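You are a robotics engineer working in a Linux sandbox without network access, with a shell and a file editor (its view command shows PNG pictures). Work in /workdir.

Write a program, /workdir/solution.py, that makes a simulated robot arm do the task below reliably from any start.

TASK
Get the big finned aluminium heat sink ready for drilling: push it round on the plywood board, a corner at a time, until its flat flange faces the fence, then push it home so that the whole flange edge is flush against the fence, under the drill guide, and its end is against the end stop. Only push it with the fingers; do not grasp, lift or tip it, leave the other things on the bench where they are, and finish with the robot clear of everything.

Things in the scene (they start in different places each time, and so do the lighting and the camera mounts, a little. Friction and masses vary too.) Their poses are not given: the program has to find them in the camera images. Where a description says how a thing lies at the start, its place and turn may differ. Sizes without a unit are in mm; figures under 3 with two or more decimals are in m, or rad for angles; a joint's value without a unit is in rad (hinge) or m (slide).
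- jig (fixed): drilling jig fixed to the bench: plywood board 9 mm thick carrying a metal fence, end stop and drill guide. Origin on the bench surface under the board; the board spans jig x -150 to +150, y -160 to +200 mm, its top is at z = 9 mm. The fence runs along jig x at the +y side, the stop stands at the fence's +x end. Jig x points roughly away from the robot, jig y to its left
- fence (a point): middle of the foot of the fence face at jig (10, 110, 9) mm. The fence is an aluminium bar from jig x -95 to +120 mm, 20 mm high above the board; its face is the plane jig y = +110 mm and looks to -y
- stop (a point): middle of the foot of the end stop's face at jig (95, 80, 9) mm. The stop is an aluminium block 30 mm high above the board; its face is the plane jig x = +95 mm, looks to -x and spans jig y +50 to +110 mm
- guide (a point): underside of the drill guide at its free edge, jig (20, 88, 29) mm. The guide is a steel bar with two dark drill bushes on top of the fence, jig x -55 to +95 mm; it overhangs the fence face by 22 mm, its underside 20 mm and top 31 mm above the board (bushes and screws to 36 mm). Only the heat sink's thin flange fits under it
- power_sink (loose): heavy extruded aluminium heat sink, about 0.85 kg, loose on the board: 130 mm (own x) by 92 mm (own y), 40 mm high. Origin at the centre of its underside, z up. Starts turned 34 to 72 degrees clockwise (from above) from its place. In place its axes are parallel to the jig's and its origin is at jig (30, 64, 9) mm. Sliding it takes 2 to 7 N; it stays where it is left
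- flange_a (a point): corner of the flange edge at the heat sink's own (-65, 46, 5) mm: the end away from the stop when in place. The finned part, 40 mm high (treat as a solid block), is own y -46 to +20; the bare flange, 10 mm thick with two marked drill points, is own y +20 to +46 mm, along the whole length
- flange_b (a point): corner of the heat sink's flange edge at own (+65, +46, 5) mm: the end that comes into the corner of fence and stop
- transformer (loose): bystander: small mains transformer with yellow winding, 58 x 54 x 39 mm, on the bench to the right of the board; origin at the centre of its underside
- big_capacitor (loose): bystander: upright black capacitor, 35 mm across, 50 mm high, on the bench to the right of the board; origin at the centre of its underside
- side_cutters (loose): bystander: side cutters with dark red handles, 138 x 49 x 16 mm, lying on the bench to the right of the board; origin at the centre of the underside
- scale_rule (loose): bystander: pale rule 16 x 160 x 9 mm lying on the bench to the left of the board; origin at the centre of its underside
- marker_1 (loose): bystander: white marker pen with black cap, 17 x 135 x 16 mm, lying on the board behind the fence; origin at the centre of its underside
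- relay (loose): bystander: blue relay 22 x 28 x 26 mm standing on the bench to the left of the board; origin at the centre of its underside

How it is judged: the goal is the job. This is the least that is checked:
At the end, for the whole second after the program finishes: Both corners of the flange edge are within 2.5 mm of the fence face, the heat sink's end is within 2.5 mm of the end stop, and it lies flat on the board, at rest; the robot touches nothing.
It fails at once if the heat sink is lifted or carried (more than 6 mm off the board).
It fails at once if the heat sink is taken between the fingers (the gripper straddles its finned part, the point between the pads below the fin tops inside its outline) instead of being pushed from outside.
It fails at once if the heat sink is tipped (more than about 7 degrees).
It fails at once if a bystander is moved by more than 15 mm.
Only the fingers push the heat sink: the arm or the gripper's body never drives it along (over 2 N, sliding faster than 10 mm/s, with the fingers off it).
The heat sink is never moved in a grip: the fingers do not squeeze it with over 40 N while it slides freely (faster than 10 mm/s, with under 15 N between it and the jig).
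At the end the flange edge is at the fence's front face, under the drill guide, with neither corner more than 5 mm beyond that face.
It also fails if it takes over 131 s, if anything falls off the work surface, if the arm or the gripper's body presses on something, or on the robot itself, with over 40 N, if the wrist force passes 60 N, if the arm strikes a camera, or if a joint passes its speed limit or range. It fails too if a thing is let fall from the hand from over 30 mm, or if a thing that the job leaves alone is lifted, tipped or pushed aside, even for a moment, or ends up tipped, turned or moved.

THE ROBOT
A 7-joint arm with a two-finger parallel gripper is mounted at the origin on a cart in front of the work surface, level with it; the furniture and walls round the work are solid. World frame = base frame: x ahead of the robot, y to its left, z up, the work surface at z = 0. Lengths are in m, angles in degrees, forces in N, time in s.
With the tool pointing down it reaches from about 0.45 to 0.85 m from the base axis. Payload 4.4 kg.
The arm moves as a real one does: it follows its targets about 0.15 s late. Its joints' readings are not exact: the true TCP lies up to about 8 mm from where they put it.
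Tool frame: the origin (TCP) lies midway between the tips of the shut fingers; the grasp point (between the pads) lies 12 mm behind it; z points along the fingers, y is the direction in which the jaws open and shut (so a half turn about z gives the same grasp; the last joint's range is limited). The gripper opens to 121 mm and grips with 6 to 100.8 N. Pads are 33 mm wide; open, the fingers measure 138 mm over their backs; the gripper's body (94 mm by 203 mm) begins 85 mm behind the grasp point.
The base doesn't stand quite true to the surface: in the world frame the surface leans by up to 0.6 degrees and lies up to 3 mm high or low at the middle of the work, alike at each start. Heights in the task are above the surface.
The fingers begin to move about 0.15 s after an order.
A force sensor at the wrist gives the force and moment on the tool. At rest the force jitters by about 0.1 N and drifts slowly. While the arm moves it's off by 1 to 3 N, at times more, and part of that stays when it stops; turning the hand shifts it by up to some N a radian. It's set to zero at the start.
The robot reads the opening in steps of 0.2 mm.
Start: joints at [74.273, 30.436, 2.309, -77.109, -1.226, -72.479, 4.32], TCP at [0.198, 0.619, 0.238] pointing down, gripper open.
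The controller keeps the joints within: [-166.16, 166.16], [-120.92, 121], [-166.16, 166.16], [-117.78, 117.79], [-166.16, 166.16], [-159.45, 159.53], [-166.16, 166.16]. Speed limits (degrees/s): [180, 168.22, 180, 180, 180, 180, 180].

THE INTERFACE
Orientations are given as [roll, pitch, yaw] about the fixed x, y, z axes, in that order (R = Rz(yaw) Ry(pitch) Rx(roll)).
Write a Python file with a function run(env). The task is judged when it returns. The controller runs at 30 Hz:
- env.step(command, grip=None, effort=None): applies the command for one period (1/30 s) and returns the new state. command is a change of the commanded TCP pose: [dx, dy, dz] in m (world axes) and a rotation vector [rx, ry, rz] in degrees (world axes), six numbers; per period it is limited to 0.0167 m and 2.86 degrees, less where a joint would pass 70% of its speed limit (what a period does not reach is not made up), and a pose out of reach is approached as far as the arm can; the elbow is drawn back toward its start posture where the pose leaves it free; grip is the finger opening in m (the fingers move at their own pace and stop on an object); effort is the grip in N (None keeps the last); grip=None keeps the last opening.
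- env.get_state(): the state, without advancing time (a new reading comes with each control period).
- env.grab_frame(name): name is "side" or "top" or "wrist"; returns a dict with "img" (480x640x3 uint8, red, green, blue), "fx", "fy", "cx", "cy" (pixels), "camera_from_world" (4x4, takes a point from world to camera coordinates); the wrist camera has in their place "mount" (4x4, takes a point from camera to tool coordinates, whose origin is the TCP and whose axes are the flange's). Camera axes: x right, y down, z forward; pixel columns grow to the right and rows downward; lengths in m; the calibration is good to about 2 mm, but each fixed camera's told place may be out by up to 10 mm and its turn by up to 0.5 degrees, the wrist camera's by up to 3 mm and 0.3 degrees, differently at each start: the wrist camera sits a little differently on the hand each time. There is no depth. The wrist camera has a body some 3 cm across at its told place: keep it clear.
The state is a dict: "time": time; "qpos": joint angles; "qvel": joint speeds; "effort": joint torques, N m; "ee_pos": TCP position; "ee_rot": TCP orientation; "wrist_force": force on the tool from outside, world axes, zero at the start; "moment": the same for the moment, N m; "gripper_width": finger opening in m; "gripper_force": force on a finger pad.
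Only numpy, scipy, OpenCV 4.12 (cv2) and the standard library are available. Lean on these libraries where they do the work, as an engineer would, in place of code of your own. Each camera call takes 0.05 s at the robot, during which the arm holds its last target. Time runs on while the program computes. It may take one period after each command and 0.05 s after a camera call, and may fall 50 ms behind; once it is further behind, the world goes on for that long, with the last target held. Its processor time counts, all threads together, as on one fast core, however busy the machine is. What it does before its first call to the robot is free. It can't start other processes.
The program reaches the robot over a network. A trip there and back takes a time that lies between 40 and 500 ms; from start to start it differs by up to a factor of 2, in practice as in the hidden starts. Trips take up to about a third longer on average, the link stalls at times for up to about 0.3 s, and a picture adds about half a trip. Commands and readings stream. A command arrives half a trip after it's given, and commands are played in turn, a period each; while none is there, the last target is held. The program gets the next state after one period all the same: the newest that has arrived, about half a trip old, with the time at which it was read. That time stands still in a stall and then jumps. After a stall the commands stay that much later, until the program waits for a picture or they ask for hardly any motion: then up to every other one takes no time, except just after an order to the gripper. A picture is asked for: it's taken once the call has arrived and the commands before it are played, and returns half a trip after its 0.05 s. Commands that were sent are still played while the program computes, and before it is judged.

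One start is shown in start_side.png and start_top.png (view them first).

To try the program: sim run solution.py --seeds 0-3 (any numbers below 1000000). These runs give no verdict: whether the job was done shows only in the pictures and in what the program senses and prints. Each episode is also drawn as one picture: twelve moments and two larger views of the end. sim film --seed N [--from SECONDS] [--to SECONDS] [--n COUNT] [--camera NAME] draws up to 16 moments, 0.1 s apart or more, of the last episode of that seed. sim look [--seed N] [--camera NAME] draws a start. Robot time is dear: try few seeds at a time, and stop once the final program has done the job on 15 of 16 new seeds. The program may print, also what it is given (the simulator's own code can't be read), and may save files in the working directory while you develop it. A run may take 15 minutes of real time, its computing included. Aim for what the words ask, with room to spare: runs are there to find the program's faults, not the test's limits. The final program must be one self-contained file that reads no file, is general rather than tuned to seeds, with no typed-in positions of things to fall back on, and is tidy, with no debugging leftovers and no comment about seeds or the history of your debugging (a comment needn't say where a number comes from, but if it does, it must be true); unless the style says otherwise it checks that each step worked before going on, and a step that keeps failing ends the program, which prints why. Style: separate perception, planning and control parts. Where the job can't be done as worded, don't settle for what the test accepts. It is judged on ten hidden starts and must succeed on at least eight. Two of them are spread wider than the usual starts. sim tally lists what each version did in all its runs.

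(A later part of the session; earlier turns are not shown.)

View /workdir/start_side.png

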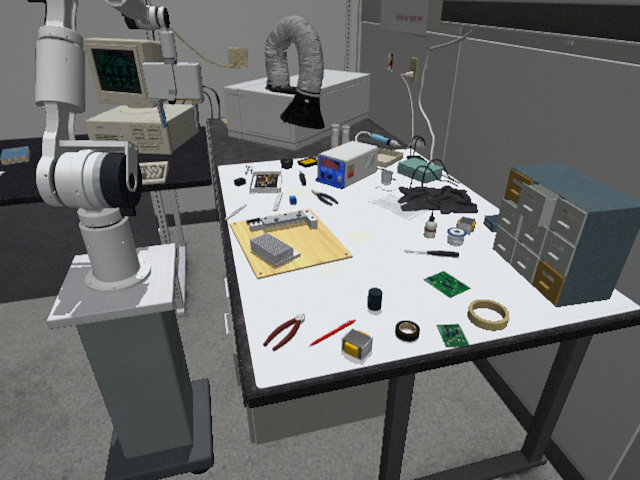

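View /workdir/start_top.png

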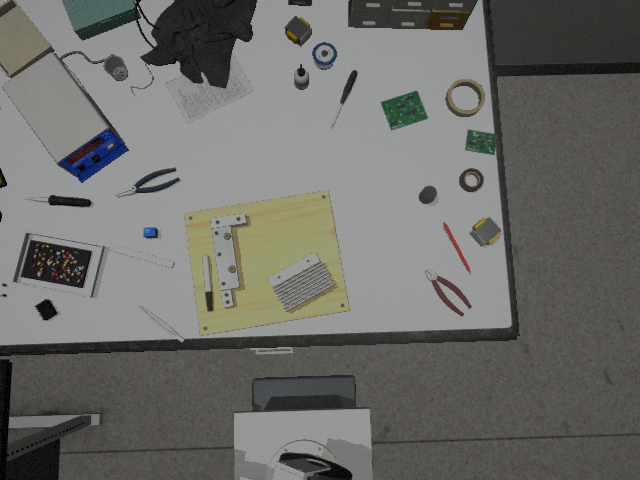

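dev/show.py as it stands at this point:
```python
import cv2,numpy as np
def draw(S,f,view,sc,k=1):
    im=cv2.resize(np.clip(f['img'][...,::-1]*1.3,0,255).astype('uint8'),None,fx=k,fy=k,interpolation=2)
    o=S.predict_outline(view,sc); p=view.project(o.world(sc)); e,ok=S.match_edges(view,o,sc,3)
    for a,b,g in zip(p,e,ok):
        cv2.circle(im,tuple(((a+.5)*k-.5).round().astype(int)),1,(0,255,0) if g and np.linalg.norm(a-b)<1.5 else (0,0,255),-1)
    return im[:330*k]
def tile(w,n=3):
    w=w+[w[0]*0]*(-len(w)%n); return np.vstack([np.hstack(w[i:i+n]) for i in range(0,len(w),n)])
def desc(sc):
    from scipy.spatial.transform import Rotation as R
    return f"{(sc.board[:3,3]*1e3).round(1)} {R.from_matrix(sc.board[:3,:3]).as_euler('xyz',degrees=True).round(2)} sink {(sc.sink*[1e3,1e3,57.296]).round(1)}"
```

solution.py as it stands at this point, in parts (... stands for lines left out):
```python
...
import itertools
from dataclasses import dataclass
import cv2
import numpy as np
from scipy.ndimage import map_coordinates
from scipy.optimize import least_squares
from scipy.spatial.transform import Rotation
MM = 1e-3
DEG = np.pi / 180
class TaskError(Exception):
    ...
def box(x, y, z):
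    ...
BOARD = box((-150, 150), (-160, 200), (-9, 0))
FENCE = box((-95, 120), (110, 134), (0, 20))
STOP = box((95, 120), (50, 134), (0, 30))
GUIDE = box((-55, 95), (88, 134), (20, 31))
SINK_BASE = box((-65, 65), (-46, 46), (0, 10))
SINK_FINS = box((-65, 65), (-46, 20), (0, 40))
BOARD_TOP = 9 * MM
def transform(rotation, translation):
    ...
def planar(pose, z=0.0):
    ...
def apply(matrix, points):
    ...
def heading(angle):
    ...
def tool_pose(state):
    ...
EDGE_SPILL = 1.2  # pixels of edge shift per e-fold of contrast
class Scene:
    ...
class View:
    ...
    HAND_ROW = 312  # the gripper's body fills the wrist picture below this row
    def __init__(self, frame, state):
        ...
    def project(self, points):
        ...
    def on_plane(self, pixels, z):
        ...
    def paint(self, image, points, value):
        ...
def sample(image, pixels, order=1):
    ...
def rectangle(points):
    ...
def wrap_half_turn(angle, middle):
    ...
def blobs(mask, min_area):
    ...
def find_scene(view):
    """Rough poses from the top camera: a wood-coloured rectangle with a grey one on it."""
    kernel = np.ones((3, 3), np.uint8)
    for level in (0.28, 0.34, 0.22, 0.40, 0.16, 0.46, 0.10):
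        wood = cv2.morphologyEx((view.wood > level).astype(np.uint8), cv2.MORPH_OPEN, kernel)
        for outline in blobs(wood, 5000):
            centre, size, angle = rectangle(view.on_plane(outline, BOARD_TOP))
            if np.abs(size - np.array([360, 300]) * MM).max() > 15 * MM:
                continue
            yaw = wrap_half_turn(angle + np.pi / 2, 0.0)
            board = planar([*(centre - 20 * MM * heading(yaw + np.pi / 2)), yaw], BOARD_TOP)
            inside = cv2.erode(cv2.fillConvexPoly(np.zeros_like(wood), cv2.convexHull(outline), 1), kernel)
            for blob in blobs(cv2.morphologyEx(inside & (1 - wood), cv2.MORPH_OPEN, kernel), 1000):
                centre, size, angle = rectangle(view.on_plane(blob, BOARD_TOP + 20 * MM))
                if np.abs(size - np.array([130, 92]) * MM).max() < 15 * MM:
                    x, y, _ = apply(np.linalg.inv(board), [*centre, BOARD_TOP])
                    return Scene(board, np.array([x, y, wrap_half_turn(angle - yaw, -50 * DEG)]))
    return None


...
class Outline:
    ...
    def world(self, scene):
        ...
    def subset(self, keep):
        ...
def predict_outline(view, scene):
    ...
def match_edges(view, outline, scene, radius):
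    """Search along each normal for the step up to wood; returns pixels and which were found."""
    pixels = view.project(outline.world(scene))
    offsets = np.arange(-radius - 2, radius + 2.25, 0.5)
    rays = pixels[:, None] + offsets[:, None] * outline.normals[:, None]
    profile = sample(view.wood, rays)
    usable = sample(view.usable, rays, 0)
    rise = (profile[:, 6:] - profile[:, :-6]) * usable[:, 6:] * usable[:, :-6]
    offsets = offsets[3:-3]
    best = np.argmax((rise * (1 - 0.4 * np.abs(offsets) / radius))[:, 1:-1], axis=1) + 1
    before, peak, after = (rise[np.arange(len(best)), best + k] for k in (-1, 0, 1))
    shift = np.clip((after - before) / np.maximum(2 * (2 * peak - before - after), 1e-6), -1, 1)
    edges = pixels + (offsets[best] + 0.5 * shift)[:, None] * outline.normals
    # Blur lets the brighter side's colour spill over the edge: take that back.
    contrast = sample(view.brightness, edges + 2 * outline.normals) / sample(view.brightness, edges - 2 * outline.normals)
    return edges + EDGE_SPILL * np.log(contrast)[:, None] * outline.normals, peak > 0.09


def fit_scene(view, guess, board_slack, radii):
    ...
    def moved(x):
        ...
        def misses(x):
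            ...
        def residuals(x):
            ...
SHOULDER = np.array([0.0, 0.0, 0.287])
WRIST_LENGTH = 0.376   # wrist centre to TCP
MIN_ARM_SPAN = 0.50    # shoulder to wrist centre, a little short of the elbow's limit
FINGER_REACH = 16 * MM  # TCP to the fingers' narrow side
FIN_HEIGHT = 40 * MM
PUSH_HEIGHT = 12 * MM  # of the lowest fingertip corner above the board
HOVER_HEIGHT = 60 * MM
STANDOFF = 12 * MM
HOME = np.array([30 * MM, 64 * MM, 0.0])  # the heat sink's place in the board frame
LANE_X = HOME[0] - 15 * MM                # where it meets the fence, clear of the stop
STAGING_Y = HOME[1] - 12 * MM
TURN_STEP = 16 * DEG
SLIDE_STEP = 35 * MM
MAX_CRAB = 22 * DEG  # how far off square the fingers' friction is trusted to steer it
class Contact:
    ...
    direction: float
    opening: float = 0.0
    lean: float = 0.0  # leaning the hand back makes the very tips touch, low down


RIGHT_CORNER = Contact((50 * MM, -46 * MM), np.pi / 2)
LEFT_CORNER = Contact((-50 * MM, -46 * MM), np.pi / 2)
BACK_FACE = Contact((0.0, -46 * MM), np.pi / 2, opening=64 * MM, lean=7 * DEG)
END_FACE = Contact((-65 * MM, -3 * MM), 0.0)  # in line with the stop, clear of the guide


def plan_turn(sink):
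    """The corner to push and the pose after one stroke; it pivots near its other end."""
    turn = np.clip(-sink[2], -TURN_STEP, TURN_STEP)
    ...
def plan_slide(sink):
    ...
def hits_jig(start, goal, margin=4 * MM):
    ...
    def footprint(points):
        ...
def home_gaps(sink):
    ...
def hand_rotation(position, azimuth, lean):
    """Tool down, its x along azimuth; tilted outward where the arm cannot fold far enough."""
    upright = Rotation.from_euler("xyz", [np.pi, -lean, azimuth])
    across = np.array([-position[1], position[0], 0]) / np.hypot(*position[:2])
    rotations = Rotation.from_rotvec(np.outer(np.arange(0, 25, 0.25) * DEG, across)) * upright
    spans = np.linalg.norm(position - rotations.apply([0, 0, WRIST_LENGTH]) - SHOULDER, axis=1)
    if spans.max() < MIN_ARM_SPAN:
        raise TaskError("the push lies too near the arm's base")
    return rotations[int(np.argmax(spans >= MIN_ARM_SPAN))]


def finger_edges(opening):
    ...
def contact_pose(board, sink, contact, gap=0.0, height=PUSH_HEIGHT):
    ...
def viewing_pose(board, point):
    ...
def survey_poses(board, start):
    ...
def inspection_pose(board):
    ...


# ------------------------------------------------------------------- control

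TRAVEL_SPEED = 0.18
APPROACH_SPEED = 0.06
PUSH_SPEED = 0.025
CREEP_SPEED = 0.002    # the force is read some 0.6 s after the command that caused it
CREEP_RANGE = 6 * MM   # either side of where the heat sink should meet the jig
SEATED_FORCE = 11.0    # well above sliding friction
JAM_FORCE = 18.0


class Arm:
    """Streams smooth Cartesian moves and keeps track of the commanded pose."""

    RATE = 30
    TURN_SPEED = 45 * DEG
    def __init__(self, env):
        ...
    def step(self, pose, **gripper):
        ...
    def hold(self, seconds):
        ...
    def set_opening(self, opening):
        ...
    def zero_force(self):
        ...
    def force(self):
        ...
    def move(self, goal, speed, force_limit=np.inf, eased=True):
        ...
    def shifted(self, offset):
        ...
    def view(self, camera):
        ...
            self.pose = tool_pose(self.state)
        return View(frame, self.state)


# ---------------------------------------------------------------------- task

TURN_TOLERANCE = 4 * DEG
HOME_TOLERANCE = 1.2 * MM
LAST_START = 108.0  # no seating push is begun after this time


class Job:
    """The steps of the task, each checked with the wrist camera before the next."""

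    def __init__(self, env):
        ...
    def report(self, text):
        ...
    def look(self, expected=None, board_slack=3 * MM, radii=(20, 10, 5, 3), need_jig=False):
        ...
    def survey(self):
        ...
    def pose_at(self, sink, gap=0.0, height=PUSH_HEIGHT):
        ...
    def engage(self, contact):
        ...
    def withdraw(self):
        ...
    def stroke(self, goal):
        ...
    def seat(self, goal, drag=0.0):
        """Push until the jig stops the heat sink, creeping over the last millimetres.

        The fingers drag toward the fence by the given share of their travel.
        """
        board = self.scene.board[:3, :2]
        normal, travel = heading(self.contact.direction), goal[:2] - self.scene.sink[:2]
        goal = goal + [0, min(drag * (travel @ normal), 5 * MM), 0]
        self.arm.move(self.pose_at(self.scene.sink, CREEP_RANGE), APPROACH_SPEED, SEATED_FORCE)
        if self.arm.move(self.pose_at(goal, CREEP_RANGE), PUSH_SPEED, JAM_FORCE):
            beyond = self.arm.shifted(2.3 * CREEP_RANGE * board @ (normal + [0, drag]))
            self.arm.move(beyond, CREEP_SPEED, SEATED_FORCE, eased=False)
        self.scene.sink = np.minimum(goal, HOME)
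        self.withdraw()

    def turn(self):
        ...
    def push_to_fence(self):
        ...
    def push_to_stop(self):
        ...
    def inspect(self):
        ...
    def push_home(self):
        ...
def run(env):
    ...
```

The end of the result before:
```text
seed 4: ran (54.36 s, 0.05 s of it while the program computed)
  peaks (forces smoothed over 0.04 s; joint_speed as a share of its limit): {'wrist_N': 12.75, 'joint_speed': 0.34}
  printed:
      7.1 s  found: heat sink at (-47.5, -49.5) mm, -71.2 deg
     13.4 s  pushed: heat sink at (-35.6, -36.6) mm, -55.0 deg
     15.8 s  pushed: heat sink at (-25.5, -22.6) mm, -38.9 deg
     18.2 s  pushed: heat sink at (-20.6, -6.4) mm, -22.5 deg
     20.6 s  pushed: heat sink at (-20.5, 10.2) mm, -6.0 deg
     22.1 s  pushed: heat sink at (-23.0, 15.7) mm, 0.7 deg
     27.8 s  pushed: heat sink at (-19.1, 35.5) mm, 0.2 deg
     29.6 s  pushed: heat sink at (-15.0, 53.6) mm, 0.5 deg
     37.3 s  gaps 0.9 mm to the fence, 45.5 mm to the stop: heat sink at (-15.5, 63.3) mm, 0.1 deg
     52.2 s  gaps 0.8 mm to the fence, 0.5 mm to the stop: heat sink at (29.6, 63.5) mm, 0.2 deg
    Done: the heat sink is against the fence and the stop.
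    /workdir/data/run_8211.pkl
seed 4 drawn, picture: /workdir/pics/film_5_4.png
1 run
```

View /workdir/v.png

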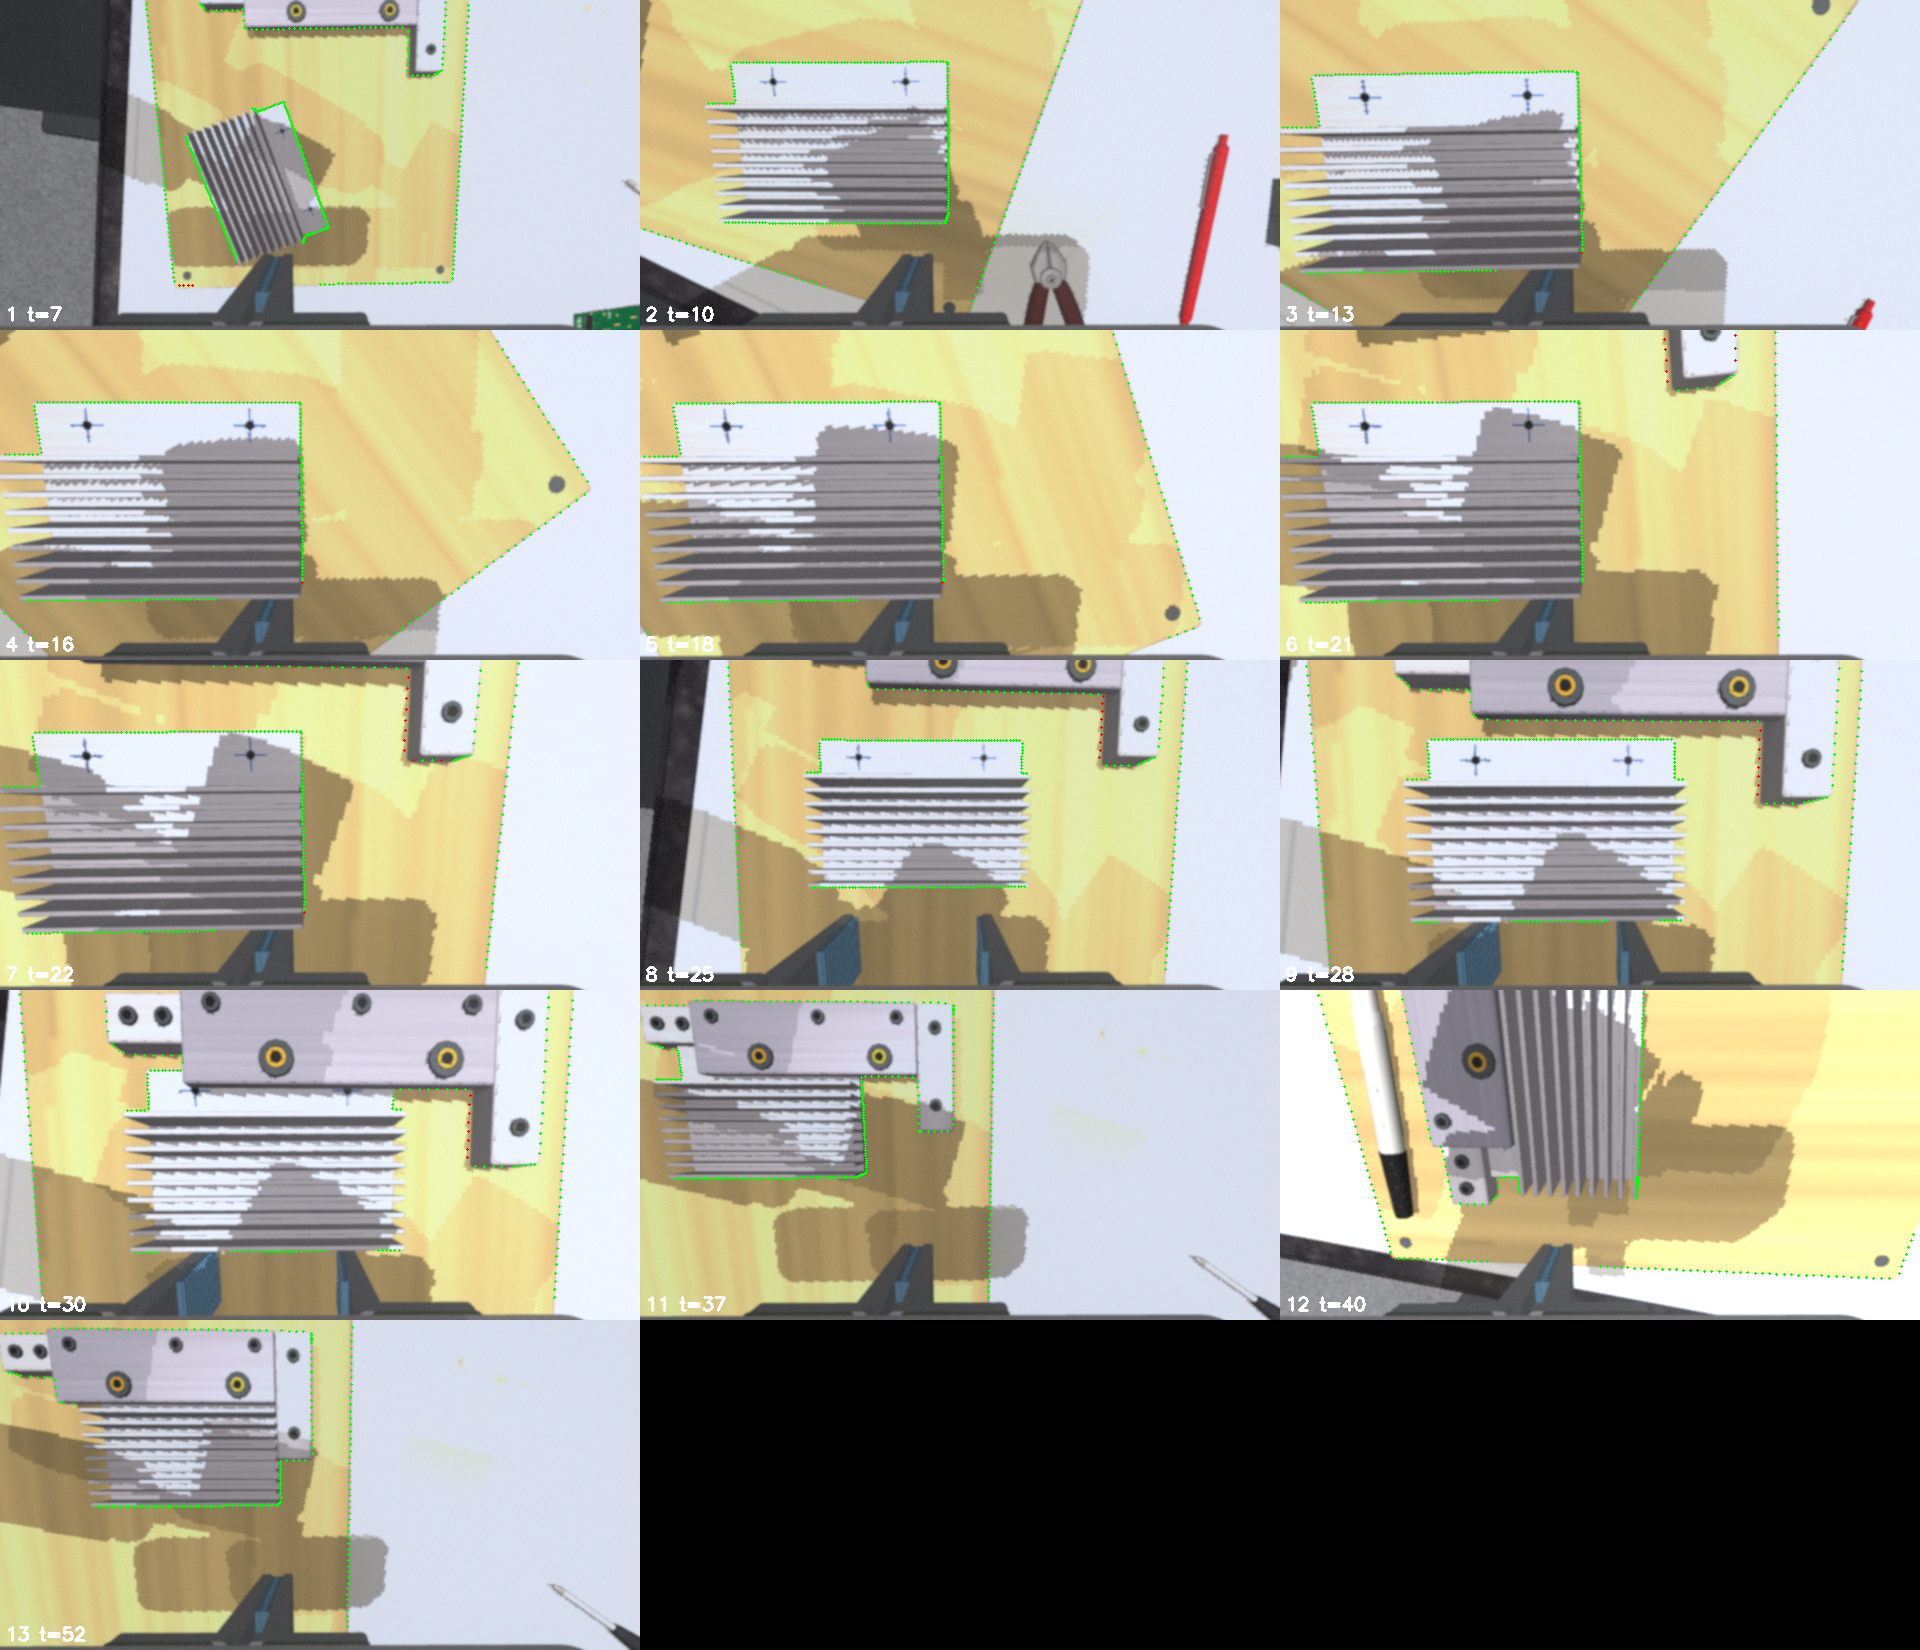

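```bash
cd /workdir; cat > dev/tr.py <<'E'
import sys,pickle,numpy as np,cv2
log,fr,F=pickle.load(open(sys.argv[1],'rb'))
np.set_printoptions(suppress=True,precision=1)
t0,t1=map(float,sys.argv[2:4])
P=fr[0]['s']['ee_pos']+np.cumsum([c[:3] for c,s in log],0)
for i,(c,s) in enumerate(log):
    if t0<s['time']<t1 and i%6==0: print(round(s['time'],2),P[i]*1e3,s['ee_pos']*1e3,s['wrist_force'],round(s['qpos'][3]),round(s['gripper_width']*1e3,1))
E
python3 dev/tr.py data/run_8211.pkl 29 35.5; echo;  python3 dev/tr.py data/run_8211.pkl 40 50
```

View /workdir/pics/film_5_4.png

```text
29.72 [ 490.2 -106.2   16.8] [ 491.  -102.8   17.3] [ 1.8 -1.7 -1. ] -110 64.1
30.0 [ 489.7 -107.3   16.8] [ 491.  -102.8   17.3] [ 1.9 -1.6 -1.1] -110 64.1
30.16 [ 488.2 -101.1   16.8] [ 490.9 -103.    17.3] [ 1.2 -0.5 -0.3] -110 64.1
30.4 [487.4 -97.8  16.8] [ 490.2 -106.9   17.3] [ 1.3 -1.  -0.8] -110 64.1
30.61 [487.3 -97.4  16.8] [ 489.5 -106.6   17.1] [ 1.5 -1.4 -0.1] -110 64.1
30.76 [487.2 -97.   16.8] [ 488.2 -102.    16.9] [ 1.6 -2.4 -0.9] -110 64.1
31.0 [487.2 -96.6  16.8] [487.5 -97.8  17.3] [ 1.  -2.2 -1.4] -111 64.1
31.2 [487.1 -96.2  16.8] [487.4 -97.5  17.3] [ 1.3 -2.5 -1.2] -111 64.1
31.35 [487.  -95.8  16.8] [487.4 -97.1  17.3] [ 1.4 -2.4 -1.4] -111 64.1
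31.58 [487.  -95.4  16.8] [487.3 -96.5  17.3] [ 1.1 -2.7 -1.3] -111 64.1
31.81 [486.9 -95.   16.8] [487.2 -96.   17.3] [ 1.2 -2.3 -1.4] -111 64.1
32.0 [486.8 -94.6  16.8] [487.1 -95.6  17.3] [ 1.4 -2.6 -1.2] -111 64.1
32.19 [486.7 -94.2  16.8] [487.  -95.2  17.3] [ 1.2 -2.5 -1.4] -111 64.1
32.4 [486.7 -93.8  16.8] [486.9 -94.8  17.3] [ 1.3 -2.2 -1.6] -111 64.1
32.6 [486.6 -93.4  16.8] [486.9 -94.4  17.3] [ 1.  -2.4 -1.3] -111 64.1
32.75 [486.5 -93.   16.8] [486.8 -94.2  17.3] [ 1.4 -2.8 -1.5] -111 64.1
32.99 [486.4 -92.6  16.8] [486.7 -94.   17.3] [ 1.1 -4.  -1.8] -111 64.1
33.15 [486.4 -92.2  16.8] [486.7 -93.9  17.3] [ 1.1 -5.3 -2. ] -111 64.1
33.4 [486.3 -91.9  16.9] [486.7 -93.9  17.3] [ 1.2 -7.2 -2.6] -111 64.1
33.58 [486.2 -91.5  16.9] [486.7 -93.9  17.3] [ 1.4 -8.  -2.8] -111 64.1
33.77 [486.1 -91.1  16.9] [486.7 -93.8  17.4] [ 1.5 -8.7 -2.9] -111 64.1
33.84 [486.1 -90.7  16.9] [486.7 -93.8  17.4] [ 1.7 -9.  -3.4] -111 64.1
34.19 [486.  -90.3  16.9] [486.7 -93.8  17.4] [  1.7 -10.5  -3.7] -111 64.1
34.39 [485.9 -89.9  16.9] [486.7 -93.8  17.4] [  1.6 -11.1  -3.7] -111 64.1
34.59 [487.  -95.7  16.8] [486.6 -93.7  17.5] [  2.  -12.4  -3.5] -111 64.1
34.79 [ 488.1 -101.6   17. ] [486.6 -93.7  17.5] [  2.  -13.3  -3.7] -111 64.1
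35.0 [ 488.1 -101.6   25.5] [486.6 -93.8  17.5] [  2.4 -10.1  -4. ] -111 64.1
35.2 [ 488.1 -101.6   42.3] [487.4 -97.   17.7] [ 1.1 -1.3  0.1] -110 64.1
35.39 [ 488.1 -101.6   58.3] [ 487.6 -100.6   18.6] [ 0.8 -1.2 -1. ] -110 64.1

40.59 [378.4 -55.5  64.2] [378.5 -55.7  69.5] [0.6 3.1 0.8] -109 0.5
40.83 [378.4 -54.9  48.5] [378.5 -55.7  69.5] [0.5 3.  0.8] -109 0.5
41.0 [378.4 -54.3  31. ] [378.5 -55.7  69.3] [0.4 3.1 1.1] -109 0.5
41.2 [378.4 -53.9  22. ] [378.7 -55.7  62.6] [0. 3. 1.] -110 0.5
41.44 [381.4 -53.4  21.7] [378.3 -54.5  42.2] [0.6 2.9 0.4] -110 0.5
41.62 [384.4 -52.8  21.6] [378.1 -54.1  28. ] [ 0.3  3.5 -0. ] -111 0.5
41.81 [386.  -52.4  21.5] [378.3 -54.   22.6] [0.8 3.3 0.5] -111 0.5
42.02 [389.8 -51.2  21.3] [382.7 -53.3  22.2] [0.4 3.4 1.1] -111 0.5
42.2 [395.5 -49.6  20.9] [384.6 -52.9  22. ] [0.3 2.9 0.9] -110 0.5
42.45 [402.4 -47.5  20.4] [386.8 -52.4  21.7] [0.5 3.2 0.6] -110 0.5
42.61 [409.9 -45.4  19.9] [390.3 -51.3  21.4] [-1.8  1.1  0.4] -110 0.5
42.83 [417.1 -43.3  19.4] [397.1 -49.3  21.1] [-0.2  1.3  0.5] -110 0.5
42.96 [423.3 -41.5  19. ] [402.  -47.9  20.9] [-1.3  1.5  0.7] -110 0.5
43.24 [427.8 -40.1  18.6] [412.6 -44.6  20.2] [-1.1  1.6  0.3] -110 0.5
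43.39 [430.2 -39.4  18.5] [417.8 -43.   19.8] [-1.   1.4  0.7] -110 0.5
43.61 [430.7 -39.3  18.4] [424.2 -41.2  19.3] [-0.9  1.8  0.8] -110 0.5
43.8 [431.  -39.2  18.4] [427.9 -40.1  19.1] [-0.6  1.6  0.4] -110 0.5
44.02 [431.4 -39.1  18.4] [430.2 -39.5  18.9] [-0.8  1.7  0.4] -110 0.5
44.24 [431.8 -38.9  18.4] [431.  -39.2  19. ] [-0.9  2.2 -0.4] -110 0.5
44.43 [432.2 -38.8  18.4] [431.7 -39.   19.1] [-1.1  2.7 -0.5] -110 0.5
44.65 [432.6 -38.7  18.4] [432.2 -38.9  19.1] [-0.9  2.6  0.9] -110 0.5
44.84 [433.  -38.6  18.4] [432.2 -38.8  19. ] [-1.5  2.2  2.1] -110 0.5
45.01 [433.3 -38.5  18.4] [432.5 -38.8  18.9] [-1.5  2.5  2.1] -110 0.5
45.24 [433.7 -38.3  18.4] [432.9 -38.7  18.9] [-1.5  2.2  2.3] -110 0.5
45.44 [434.1 -38.2  18.4] [433.3 -38.5  18.8] [-1.3  1.7  1.6] -109 0.5
45.61 [434.5 -38.1  18.4] [433.6 -38.5  18.8] [-1.4  1.6  1.5] -109 0.5
45.83 [434.9 -38.   18.3] [434.  -38.3  18.8] [-1.1  1.6  1.3] -109 0.5
46.03 [435.2 -37.9  18.3] [434.4 -38.1  18.8] [-1.3  1.6  1. ] -109 0.5
46.24 [435.6 -37.7  18.3] [434.8 -38.   18.8] [-1.5  1.7  0.8] -109 0.5
46.42 [436.  -37.6  18.3] [435.1 -37.9  18.8] [-1.3  1.6  0.6] -109 0.5
46.61 [436.4 -37.5  18.3] [435.3 -37.9  18.8] [-1.9  1.2  0.9] -109 0.5
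46.81 [436.8 -37.4  18.3] [435.3 -37.9  18.8] [-3.   1.1  1. ] -109 0.5
47.02 [437.1 -37.3  18.3] [435.4 -37.8  18.8] [-4.8 -0.   1.8] -109 0.5
47.23 [437.5 -37.1  18.3] [435.4 -37.8  18.8] [-5.4 -0.7  2. ] -109 0.5
47.42 [437.9 -37.   18.3] [435.4 -37.8  18.8] [-6.3 -1.4  2.1] -109 0.5
47.63 [438.3 -36.9  18.3] [435.4 -37.8  18.8] [-7.  -2.2  2.7] -109 0.5
47.85 [438.7 -36.8  18.3] [435.4 -37.8  18.8] [-8.  -3.4  2.7] -109 0.5
48.02 [434.7 -37.5  18.3] [435.4 -37.8  18.8] [-8.6 -3.6  3. ] -109 0.5
48.24 [427.  -38.9  18.5] [435.4 -37.8  18.8] [-9.7 -4.2  3.6] -109 0.5
48.45 [427.  -38.9  25. ] [435.3 -37.8  18.8] [-5.7 -1.9  5.6] -109 0.5
48.63 [427.  -38.9  41. ] [431.9 -37.4  18.6] [-0.3  3.5  0.3] -110 0.5
48.83 [427.  -38.9  57.8] [428.3 -37.8  20. ] [0.9 3.  0.3] -110 0.5
49.02 [427.  -38.9  66.3] [426.6 -38.6  29.8] [-0.   2.5 -0.1] -110 0.5
49.24 [428.9 -39.6  67.1] [427.3 -38.8  49.5] [0.1 3.  0.3] -109 0.5
49.42 [438.7 -43.1  70. ] [427.5 -38.8  62. ] [-0.   3.1  1.6] -109 0.5
49.59 [456.  -49.2  75.1] [427.3 -38.9  66.5] [0.7 3.3 0.2] -109 0.5
49.81 [479.2 -57.4  81.9] [430.4 -40.4  67.9] [-0.3  3.5  0.4] -108 0.5
```

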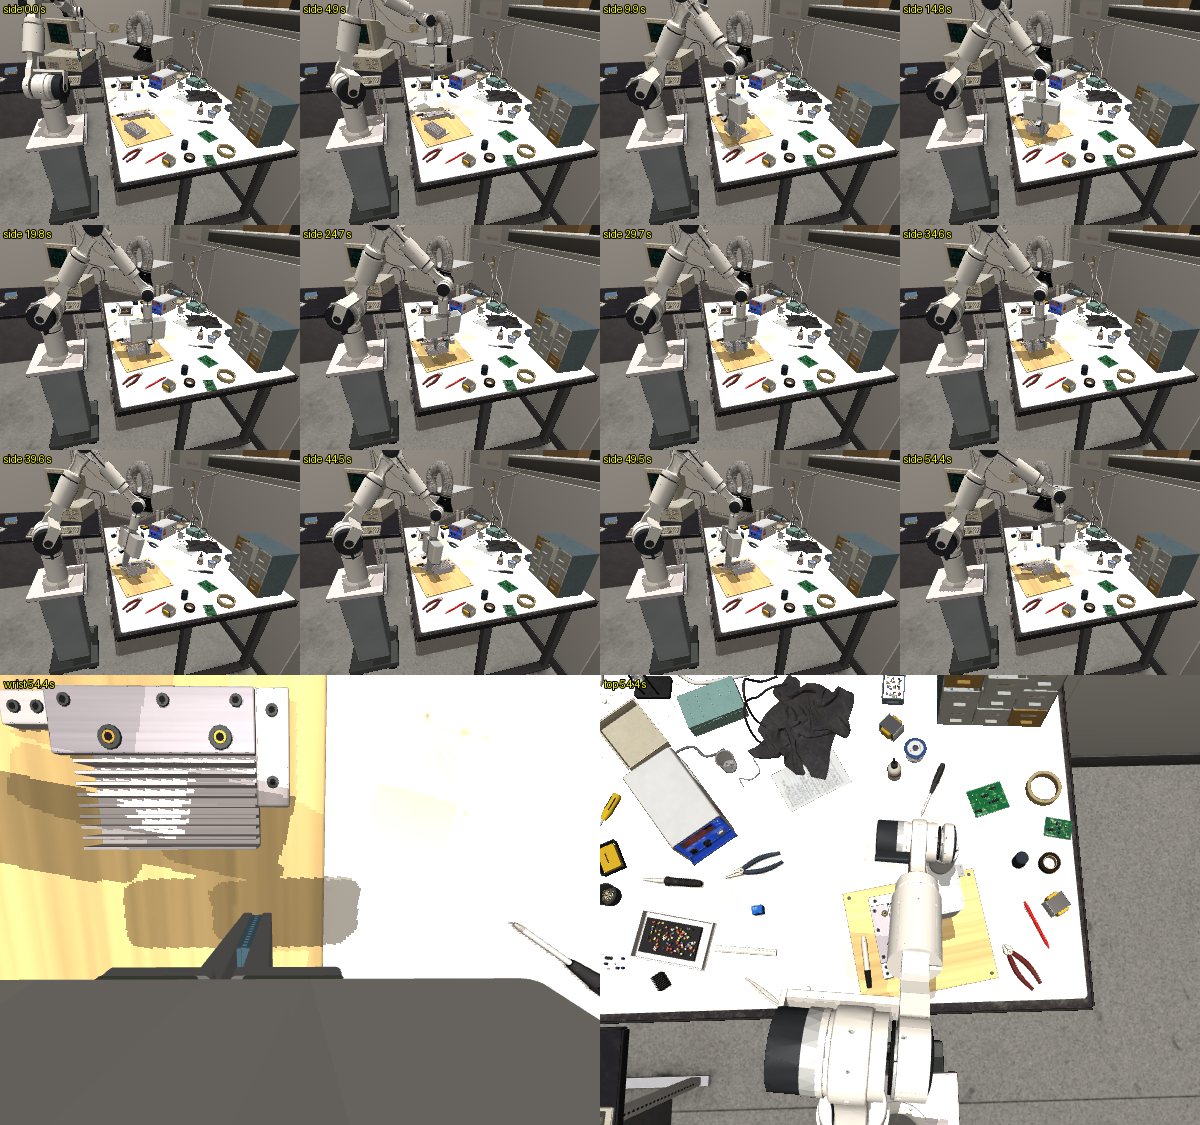

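```bash
cd /workdir; python3 - <<'E'
s=open('solution.py').read()
def rep(a,b):
    global s
    assert s.count(a)==1,a
    s=s.replace(a,b)
rep("CREEP_SPEED = 0.002 ","CREEP_SPEED = 0.003 ")
rep("CREEP_RANGE = 6 * MM   # either side of where the heat sink should meet the jig\n","CREEP_START = 6 * MM   # short of where the heat sink should meet the jig\nCREEP_LENGTH = 18 * MM\n")
rep("        self.arm.move(self.pose_at(self.scene.sink, CREEP_RANGE), APPROACH_SPEED, SEATED_FORCE)\n","")
rep("self.pose_at(goal, CREEP_RANGE)","self.pose_at(goal, CREEP_START)")
rep("2.3 * CREEP_RANGE * board","CREEP_LENGTH * board")
rep("np.arange(0, 25, 0.25)","np.arange(0, 30, 0.25)")
rep("lean=7 * DEG","lean=5 * DEG")
rep("LAST_START = 108.0","LAST_START = 105.0")
rep("""    contrast = sample(view.brightness, edges + 2 * outline.normals) / sample(view.brightness, edges - 2 * outline.normals)
    return edges + EDGE_SPILL * np.log(contrast)[:, None] * outline.normals, peak > 0.09""","""    outer, inner = (sample(view.brightness, edges + offset * outline.normals) for offset in (2, -2))
    return edges + EDGE_SPILL * np.log(outer / inner)[:, None] * outline.normals, peak > 0.09""")
open('solution.py','w').write(s)
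E
cat > dev/stat.py <<'E'
import sys,pickle,numpy as np
sys.path.insert(0,'/workdir'); import solution as S
np.set_printoptions(suppress=True,precision=1,linewidth=200)
for n in sys.argv[1:]:
    log,fr,F=pickle.load(open(n,'rb'))
    print(n,'board',F[0][3][:3,3]*1e3,'yaw',round(np.degrees(np.arctan2(F[0][3][1,0],F[0][3][0,0])),1),'first shift',(F[0][3]-F[0][1])[:3,3]*1e3,'minq4',round(min(s['qpos'][3] for c,s in log)),'fits',len(F),'frames',len(fr))
    print('  z',np.array([f[3][2,3] for f in F])*1e3); print('  jig',[round(float(f[5]),2) for f in F]); print('  sink',[round(float(f[6]),2) for f in F])
E
mv dev/stat.py dev/stats_.py; cat solution.py dev/rec.py > dev/x.py; sim run dev/x.py --seeds 10-13; python3 dev/stats_.py $(ls -t data/run_* | head -4)
```

```text
seed 10: ran (48.67 s, 0.11 s of it while the program computed)
  peaks (forces smoothed over 0.04 s; joint_speed as a share of its limit): {'wrist_N': 15.88, 'joint_speed': 0.35}
  printed:
      6.9 s  found: heat sink at (-50.4, -64.1) mm, -40.0 deg
     12.4 s  pushed: heat sink at (-44.8, -48.3) mm, -24.4 deg
     14.6 s  pushed: heat sink at (-44.3, -33.7) mm, -8.4 deg
     16.1 s  pushed: heat sink at (-46.1, -23.5) mm, 0.2 deg
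     21.9 s  pushed: heat sink at (-41.1, 1.0) mm, 0.2 deg
     23.7 s  pushed: heat sink at (-34.3, 25.1) mm, 0.3 deg
     25.7 s  pushed: heat sink at (-26.9, 51.1) mm, 0.1 deg
     32.6 s  gaps 0.7 mm to the fence, 60.6 mm to the stop: heat sink at (-30.6, 63.4) mm, 0.1 deg
     46.6 s  gaps 0.9 mm to the fence, 0.4 mm to the stop: heat sink at (29.6, 63.3) mm, 0.1 deg
    Done: the heat sink is against the fence and the stop.
    /workdir/data/run_6337.pkl
seed 11: ran (51.38 s, 0.11 s of it while the program computed)
  peaks (forces smoothed over 0.04 s; joint_speed as a share of its limit): {'wrist_N': 15.37, 'joint_speed': 0.39}
  printed:
      6.5 s  found: heat sink at (-45.3, -45.7) mm, -63.8 deg
     12.7 s  pushed: heat sink at (-35.7, -33.9) mm, -48.8 deg
     15.0 s  pushed: heat sink at (-30.7, -19.8) mm, -33.5 deg
     17.2 s  pushed: heat sink at (-28.7, -6.1) mm, -18.1 deg
     19.5 s  pushed: heat sink at (-31.0, 8.2) mm, -2.3 deg
     25.4 s  pushed: heat sink at (-27.3, 29.6) mm, 0.2 deg
     27.4 s  pushed: heat sink at (-22.9, 50.4) mm, -0.2 deg
     34.5 s  gaps 0.6 mm to the fence, 56.8 mm to the stop: heat sink at (-26.8, 63.4) mm, -0.0 deg
     49.2 s  gaps 0.8 mm to the fence, 0.3 mm to the stop: heat sink at (29.8, 63.6) mm, 0.3 deg
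    Done: the heat sink is against the fence and the stop.
    /workdir/data/run_1529.pkl
seed 12: ran (44.41 s, 0.11 s of it while the program computed)
  peaks (forces smoothed over 0.04 s; joint_speed as a share of its limit): {'wrist_N': 15.9, 'joint_speed': 0.33}
  printed:
      7.3 s  found: heat sink at (-25.1, -42.7) mm, -38.1 deg
     12.5 s  pushed: heat sink at (-19.5, -26.4) mm, -21.4 deg
     14.8 s  pushed: heat sink at (-18.2, -8.5) mm, -4.8 deg
     16.1 s  pushed: heat sink at (-19.6, -2.9) mm, 0.9 deg
     21.7 s  pushed: heat sink at (-12.2, 25.7) mm, 0.2 deg
     23.7 s  pushed: heat sink at (-4.4, 53.7) mm, 0.0 deg
     29.9 s  gaps 0.7 mm to the fence, 37.7 mm to the stop: heat sink at (-7.6, 63.4) mm, 0.1 deg
     42.4 s  gaps 0.8 mm to the fence, 0.4 mm to the stop: heat sink at (29.6, 63.4) mm, 0.1 deg
    Done: the heat sink is against the fence and the stop.
    /workdir/data/run_6451.pkl
seed 13: ran (49.0 s, 0.06 s of it while the program computed)
  peaks (forces smoothed over 0.04 s; joint_speed as a share of its limit): {'wrist_N': 17.46, 'joint_speed': 0.37}
  printed:
      6.3 s  found: heat sink at (-55.6, -59.1) mm, -55.7 deg
     12.1 s  pushed: heat sink at (-46.2, -44.9) mm, -39.5 deg
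     14.5 s  pushed: heat sink at (-41.2, -29.3) mm, -23.5 deg
     16.8 s  pushed: heat sink at (-40.7, -13.3) mm, -7.0 deg
     18.3 s  pushed: heat sink at (-42.7, -5.9) mm, 0.5 deg
     24.4 s  pushed: heat sink at (-35.3, 22.8) mm, 0.3 deg
     26.6 s  pushed: heat sink at (-27.0, 53.0) mm, -0.1 deg
     33.3 s  gaps 0.5 mm to the fence, 60.4 mm to the stop: heat sink at (-30.4, 63.5) mm, 0.0 deg
     46.9 s  gaps 0.9 mm to the fence, 0.3 mm to the stop: heat sink at (29.8, 63.3) mm, 0.2 deg
    Done: the heat sink is against the fence and the stop.
    /workdir/data/run_4532.pkl
seed 10 drawn, picture: /workdir/pics/film_9_10.png
seed 11 drawn, picture: /workdir/pics/film_9_11.png
seed 12 drawn, picture: /workdir/pics/film_9_12.png
seed 13 drawn, picture: /workdir/pics/film_9_13.png
4 run
data/run_1529.pkl board [513.6  -9.2   3.4] yaw -6.6 first shift [ 8.5  0.1 -5.6] minq4 -114 fits 12 frames 13
  z [3.4 4.7 4.8 4.3 4.5 4.  2.5 3.  2.8 1.8 4.4 3.7]
  jig [0.96, 1.0, 0.89, 1.0, 1.0, 0.8, 0.91, 0.94, 0.94, 0.99, 1.0, 0.99]
  sink [0.99, 1.0, 0.98, 1.0, 1.0, 1.0, 1.0, 1.0, 1.0, 1.0, 1.0, 1.0]
data/run_4532.pkl board [614.5  49.6   3.7] yaw 6.0 first shift [-13.1  -3.   -5.3] minq4 -110 fits 12 frames 13
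  z [3.7 5.4 5.5 5.3 5.3 5.  3.8 4.  3.6 2.9 4.1 4.1]
  jig [1.0, 1.0, 0.89, 1.0, 1.0, 0.9, 0.82, 0.91, 0.94, 1.0, 1.0, 1.0]
  sink [0.99, 0.98, 0.99, 1.0, 1.0, 1.0, 1.0, 0.98, 0.93, 1.0, 1.0, 1.0]
data/run_6337.pkl board [592.6 -57.3   1.2] yaw 6.7 first shift [-7.8 -3.7 -7.8] minq4 -111 fits 12 frames 13
  z [1.2 3.3 3.7 3.5 3.2 1.3 1.7 1.5 1.3 1.1 1.7 1.5]
  jig [0.98, 0.92, 0.91, 1.0, 0.98, 0.88, 0.79, 0.89, 0.94, 1.0, 1.0, 1.0]
  sink [1.0, 1.0, 1.0, 1.0, 1.0, 1.0, 0.98, 0.96, 0.93, 1.0, 1.0, 1.0]
data/run_6451.pkl board [ 536.4 -146.7    5.9] yaw 5.6 first shift [-6.7 -3.8 -3.1] minq4 -111 fits 11 frames 12
  z [5.9 7.4 8.  7.5 7.5 6.3 6.5 6.2 5.1 5.9 6. ]
  jig [0.96, 1.0, 1.0, 0.96, 0.85, 0.86, 0.89, 0.93, 1.0, 1.0, 1.0]
  sink [1.0, 0.99, 1.0, 1.0, 1.0, 1.0, 1.0, 1.0, 1.0, 1.0, 1.0]
```

```bash
cd /workdir; python3 - <<'E'
s=open('solution.py').read()
def rep(a,b):
    global s
    assert s.count(a)==1,a
    s=s.replace(a,b)
rep("""        wood = cv2.morphologyEx((view.wood > level).astype(np.uint8), cv2.MORPH_OPEN, kernel)
        for outline in blobs(wood, 5000):
""","""        wood = (view.wood > level).astype(np.uint8)
        solid = cv2.drawContours(np.zeros_like(wood), blobs(wood, 5000), -1, 1, cv2.FILLED)
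        solid = cv2.morphologyEx(solid, cv2.MORPH_OPEN, kernel, iterations=5)  # sheds touching clutter
        for outline in blobs(solid, 5000):
""")
rep("HOME_TOLERANCE = 1.2","HOME_TOLERANCE = 1.5")
open('solution.py','w').write(s)
E
for i in $(seq 100 129); do sim look --seed $i --camera top; done > dev/looks.txt
cat > dev/t6.py <<'E'
import sys,pickle,glob; sys.path.insert(0,'/workdir'); import solution as S
from show import *
np.set_printoptions(suppress=True,precision=1)
f=pickle.load(open('data/start_0.pkl','rb'))['top']; o=[]
for l in open('dev/looks.txt'):
    f['img']=cv2.imread(l.split()[-1])[...,::-1]; v=S.View(f,None); sc=S.find_scene(v); print(desc(sc) if sc else None)
    o.append(f['img'][140:380,140:460,::-1])
cv2.imwrite('v.png',tile(o,6))
rng=np.random.default_rng(0); n=bad=rej=0
for p in glob.glob('data/run_*'):
    log,fr,F=pickle.load(open(p,'rb'))
    if '8848' in p: continue
    for i,gb,gs,b,s,_,_ in F:
        v=S.View(fr[i],fr[i]['s'])
        for k in range(2):
            if i==1:
                g=S.Scene(b@S.planar([*rng.uniform(-.02,.02,2),rng.uniform(-.03,.03)],rng.uniform(-.01,.01)),s+rng.uniform(-1,1,3)*[.005,.005,.05]); r,a,c=S.fit_scene(v,g,.015,(35,20,10,5,3))
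            else:
                d=rng.uniform(-1,1,3)*([.006,.006,.1] if s[1]<.045 else [.006,.004,.03])
                r,a,c=S.fit_scene(v,S.Scene(gb,s+d),.003,(20,10,5,3))
            e=(r.sink-s)*[1e3,1e3,57.3]; n+=1
            if c<=.7: rej+=1
            elif np.abs(e).max()>1: bad+=1; print(p,i,e,round(a,2),round(c,2))
print(n,'rejected',rej,'bad',bad)
E
python3 dev/t6.py
cat solution.py > dev/x.py; cat >> dev/x.py <<'E'
def run(env):
    j=Job(env); j.survey(); j.turn()
    j.engage(RIGHT_CORNER); j.stroke(plan_turn(j.scene.sink-[0,0,.2])[1]+[0,0,.2]); j.turn()
    j.push_home(); j.push_to_fence(); j.inspect(); j.push_to_stop(); j.inspect()
E
cat dev/rec.py >> dev/x.py; sim run dev/x.py --seeds 14
```

View /workdir/v.png

```text
[500.7  -8.4   9. ] [ 0.   0.  -0.4] sink [-22.8 -66.1 -53.9]
[572.1 -96.5   9. ] [ 0.   0.  -0.4] sink [-52.2 -41.3 -58.1]
[490.6  13.2   9. ] [ 0.   0.  -3.7] sink [-34.8 -57.  -50.4]
[483.1 -26.4   9. ] [ 0.   0.  -8.3] sink [-48.9 -52.5 -50.1]
[571.2 -32.2   9. ] [ 0.  0. -1.] sink [-57.2 -40.8 -36.7]
[498.9 -56.    9. ] [0.  0.  8.3] sink [-27.3 -58.  -69.5]
[529.3  -4.1   9. ] [ 0.   0.  -1.8] sink [-19.4 -70.7 -64.3]
[482.7  15.3   9. ] [ 0.   0.  -7.1] sink [-20.1 -69.5 -50.5]
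[537.3  17.5   9. ] [0.  0.  3.9] sink [-25.5 -52.2 -55.2]
[486.   42.1   9. ] [0.  0.  6.8] sink [-40.8 -67.  -42.5]
[ 555.1 -101.9    9. ] [ 0.  0. -1.] sink [-24.6 -63.6 -36.9]
[582.9 -80.5   9. ] [ 0.   0.  -1.1] sink [-51.3 -52.1 -53. ]
[456.  -24.3   9. ] [0.  0.  6.8] sink [-45.1 -64.4 -53.4]
[505.2 -36.4   9. ] [ 0.   0.  -8.6] sink [-48.1 -55.6 -69.3]
[485.2  14.3   9. ] [0.  0.  3.3] sink [-34.  -57.3 -54.9]
[479.5  38.6   9. ] [ 0.   0.  -1.7] sink [-33.8 -57.  -41.8]
[440.3 -85.2   9. ] [ 0.   0.  -1.1] sink [-49.9 -47.4 -71. ]
[ 584.6 -103.2    9. ] [0.  0.  7.8] sink [-55.1 -53.7 -56.1]
[576.8  28.9   9. ] [0.  0.  2.9] sink [-51.1 -69.  -65.5]
[ 470.5 -115.     9. ] [ 0.  0. 10.] sink [-36.5 -73.1 -51.6]
[524.  -67.5   9. ] [ 0.   0.  -0.2] sink [-58.8 -73.7 -65.8]
[537.7 -49.1   9. ] [0.  0.  0.5] sink [-36.7 -46.2 -57. ]
[483.5 -49.3   9. ] [ 0.   0.  -6.2] sink [-52.  -56.2 -54.8]
[520.8  93.    9. ] [0.  0.  7.8] sink [-66.1 -71.2 -49.8]
[570.1 -52.4   9. ] [ 0.   0.  -7.1] sink [-31.9 -43.8 -39.2]
[588.9 -59.6   9. ] [ 0.   0.  -8.6] sink [-63.2 -46.5 -39.3]
[543.9  23.4   9. ] [0.  0.  9.7] sink [-42.7 -46.4 -44.1]
[586.3 -12.8   9. ] [0.  0.  7.4] sink [-52.2 -53.6 -41.1]
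[ 551.  -109.2    9. ] [0.  0.  1.3] sink [-58.3 -70.5 -66.4]
[520.9 -78.4   9. ] [  0.    0.  -11.7] sink [-24.2 -64.4 -38.6]
120 rejected 0 bad 0
seed 14: ran (80.17 s, 0.46 s of it while the program computed)
  peaks (forces smoothed over 0.04 s; joint_speed as a share of its limit): {'wrist_N': 17.31, 'joint_speed': 0.39}
  printed:
      6.5 s  found: heat sink at (-69.0, -54.1) mm, -46.4 deg
     12.2 s  pushed: heat sink at (-61.6, -39.0) mm, -30.8 deg
     14.4 s  pushed: heat sink at (-59.1, -23.5) mm, -15.2 deg
     16.9 s  pushed: heat sink at (-61.7, -8.5) mm, 0.1 deg
     18.9 s  pushed: heat sink at (-64.7, 0.0) mm, 12.4 deg
     25.2 s  pushed: heat sink at (-63.5, 10.5) mm, 0.0 deg
     31.0 s  pushed: heat sink at (-59.0, 32.1) mm, 0.2 deg
     32.7 s  pushed: heat sink at (-54.8, 51.7) mm, -0.1 deg
     39.9 s  gaps 1.0 mm to the fence, 89.7 mm to the stop: heat sink at (-59.7, 63.0) mm, -0.0 deg
     56.1 s  gaps 0.7 mm to the fence, 0.3 mm to the stop: heat sink at (29.8, 63.6) mm, 0.2 deg
     65.7 s  gaps 0.6 mm to the fence, 0.3 mm to the stop: heat sink at (29.8, 63.7) mm, 0.3 deg
     78.6 s  gaps 0.8 mm to the fence, 0.3 mm to the stop: heat sink at (29.7, 63.5) mm, 0.3 deg
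    /workdir/data/run_9174.pkl
seed 14 drawn, picture: /workdir/pics/film_10_14.png
1 run
```

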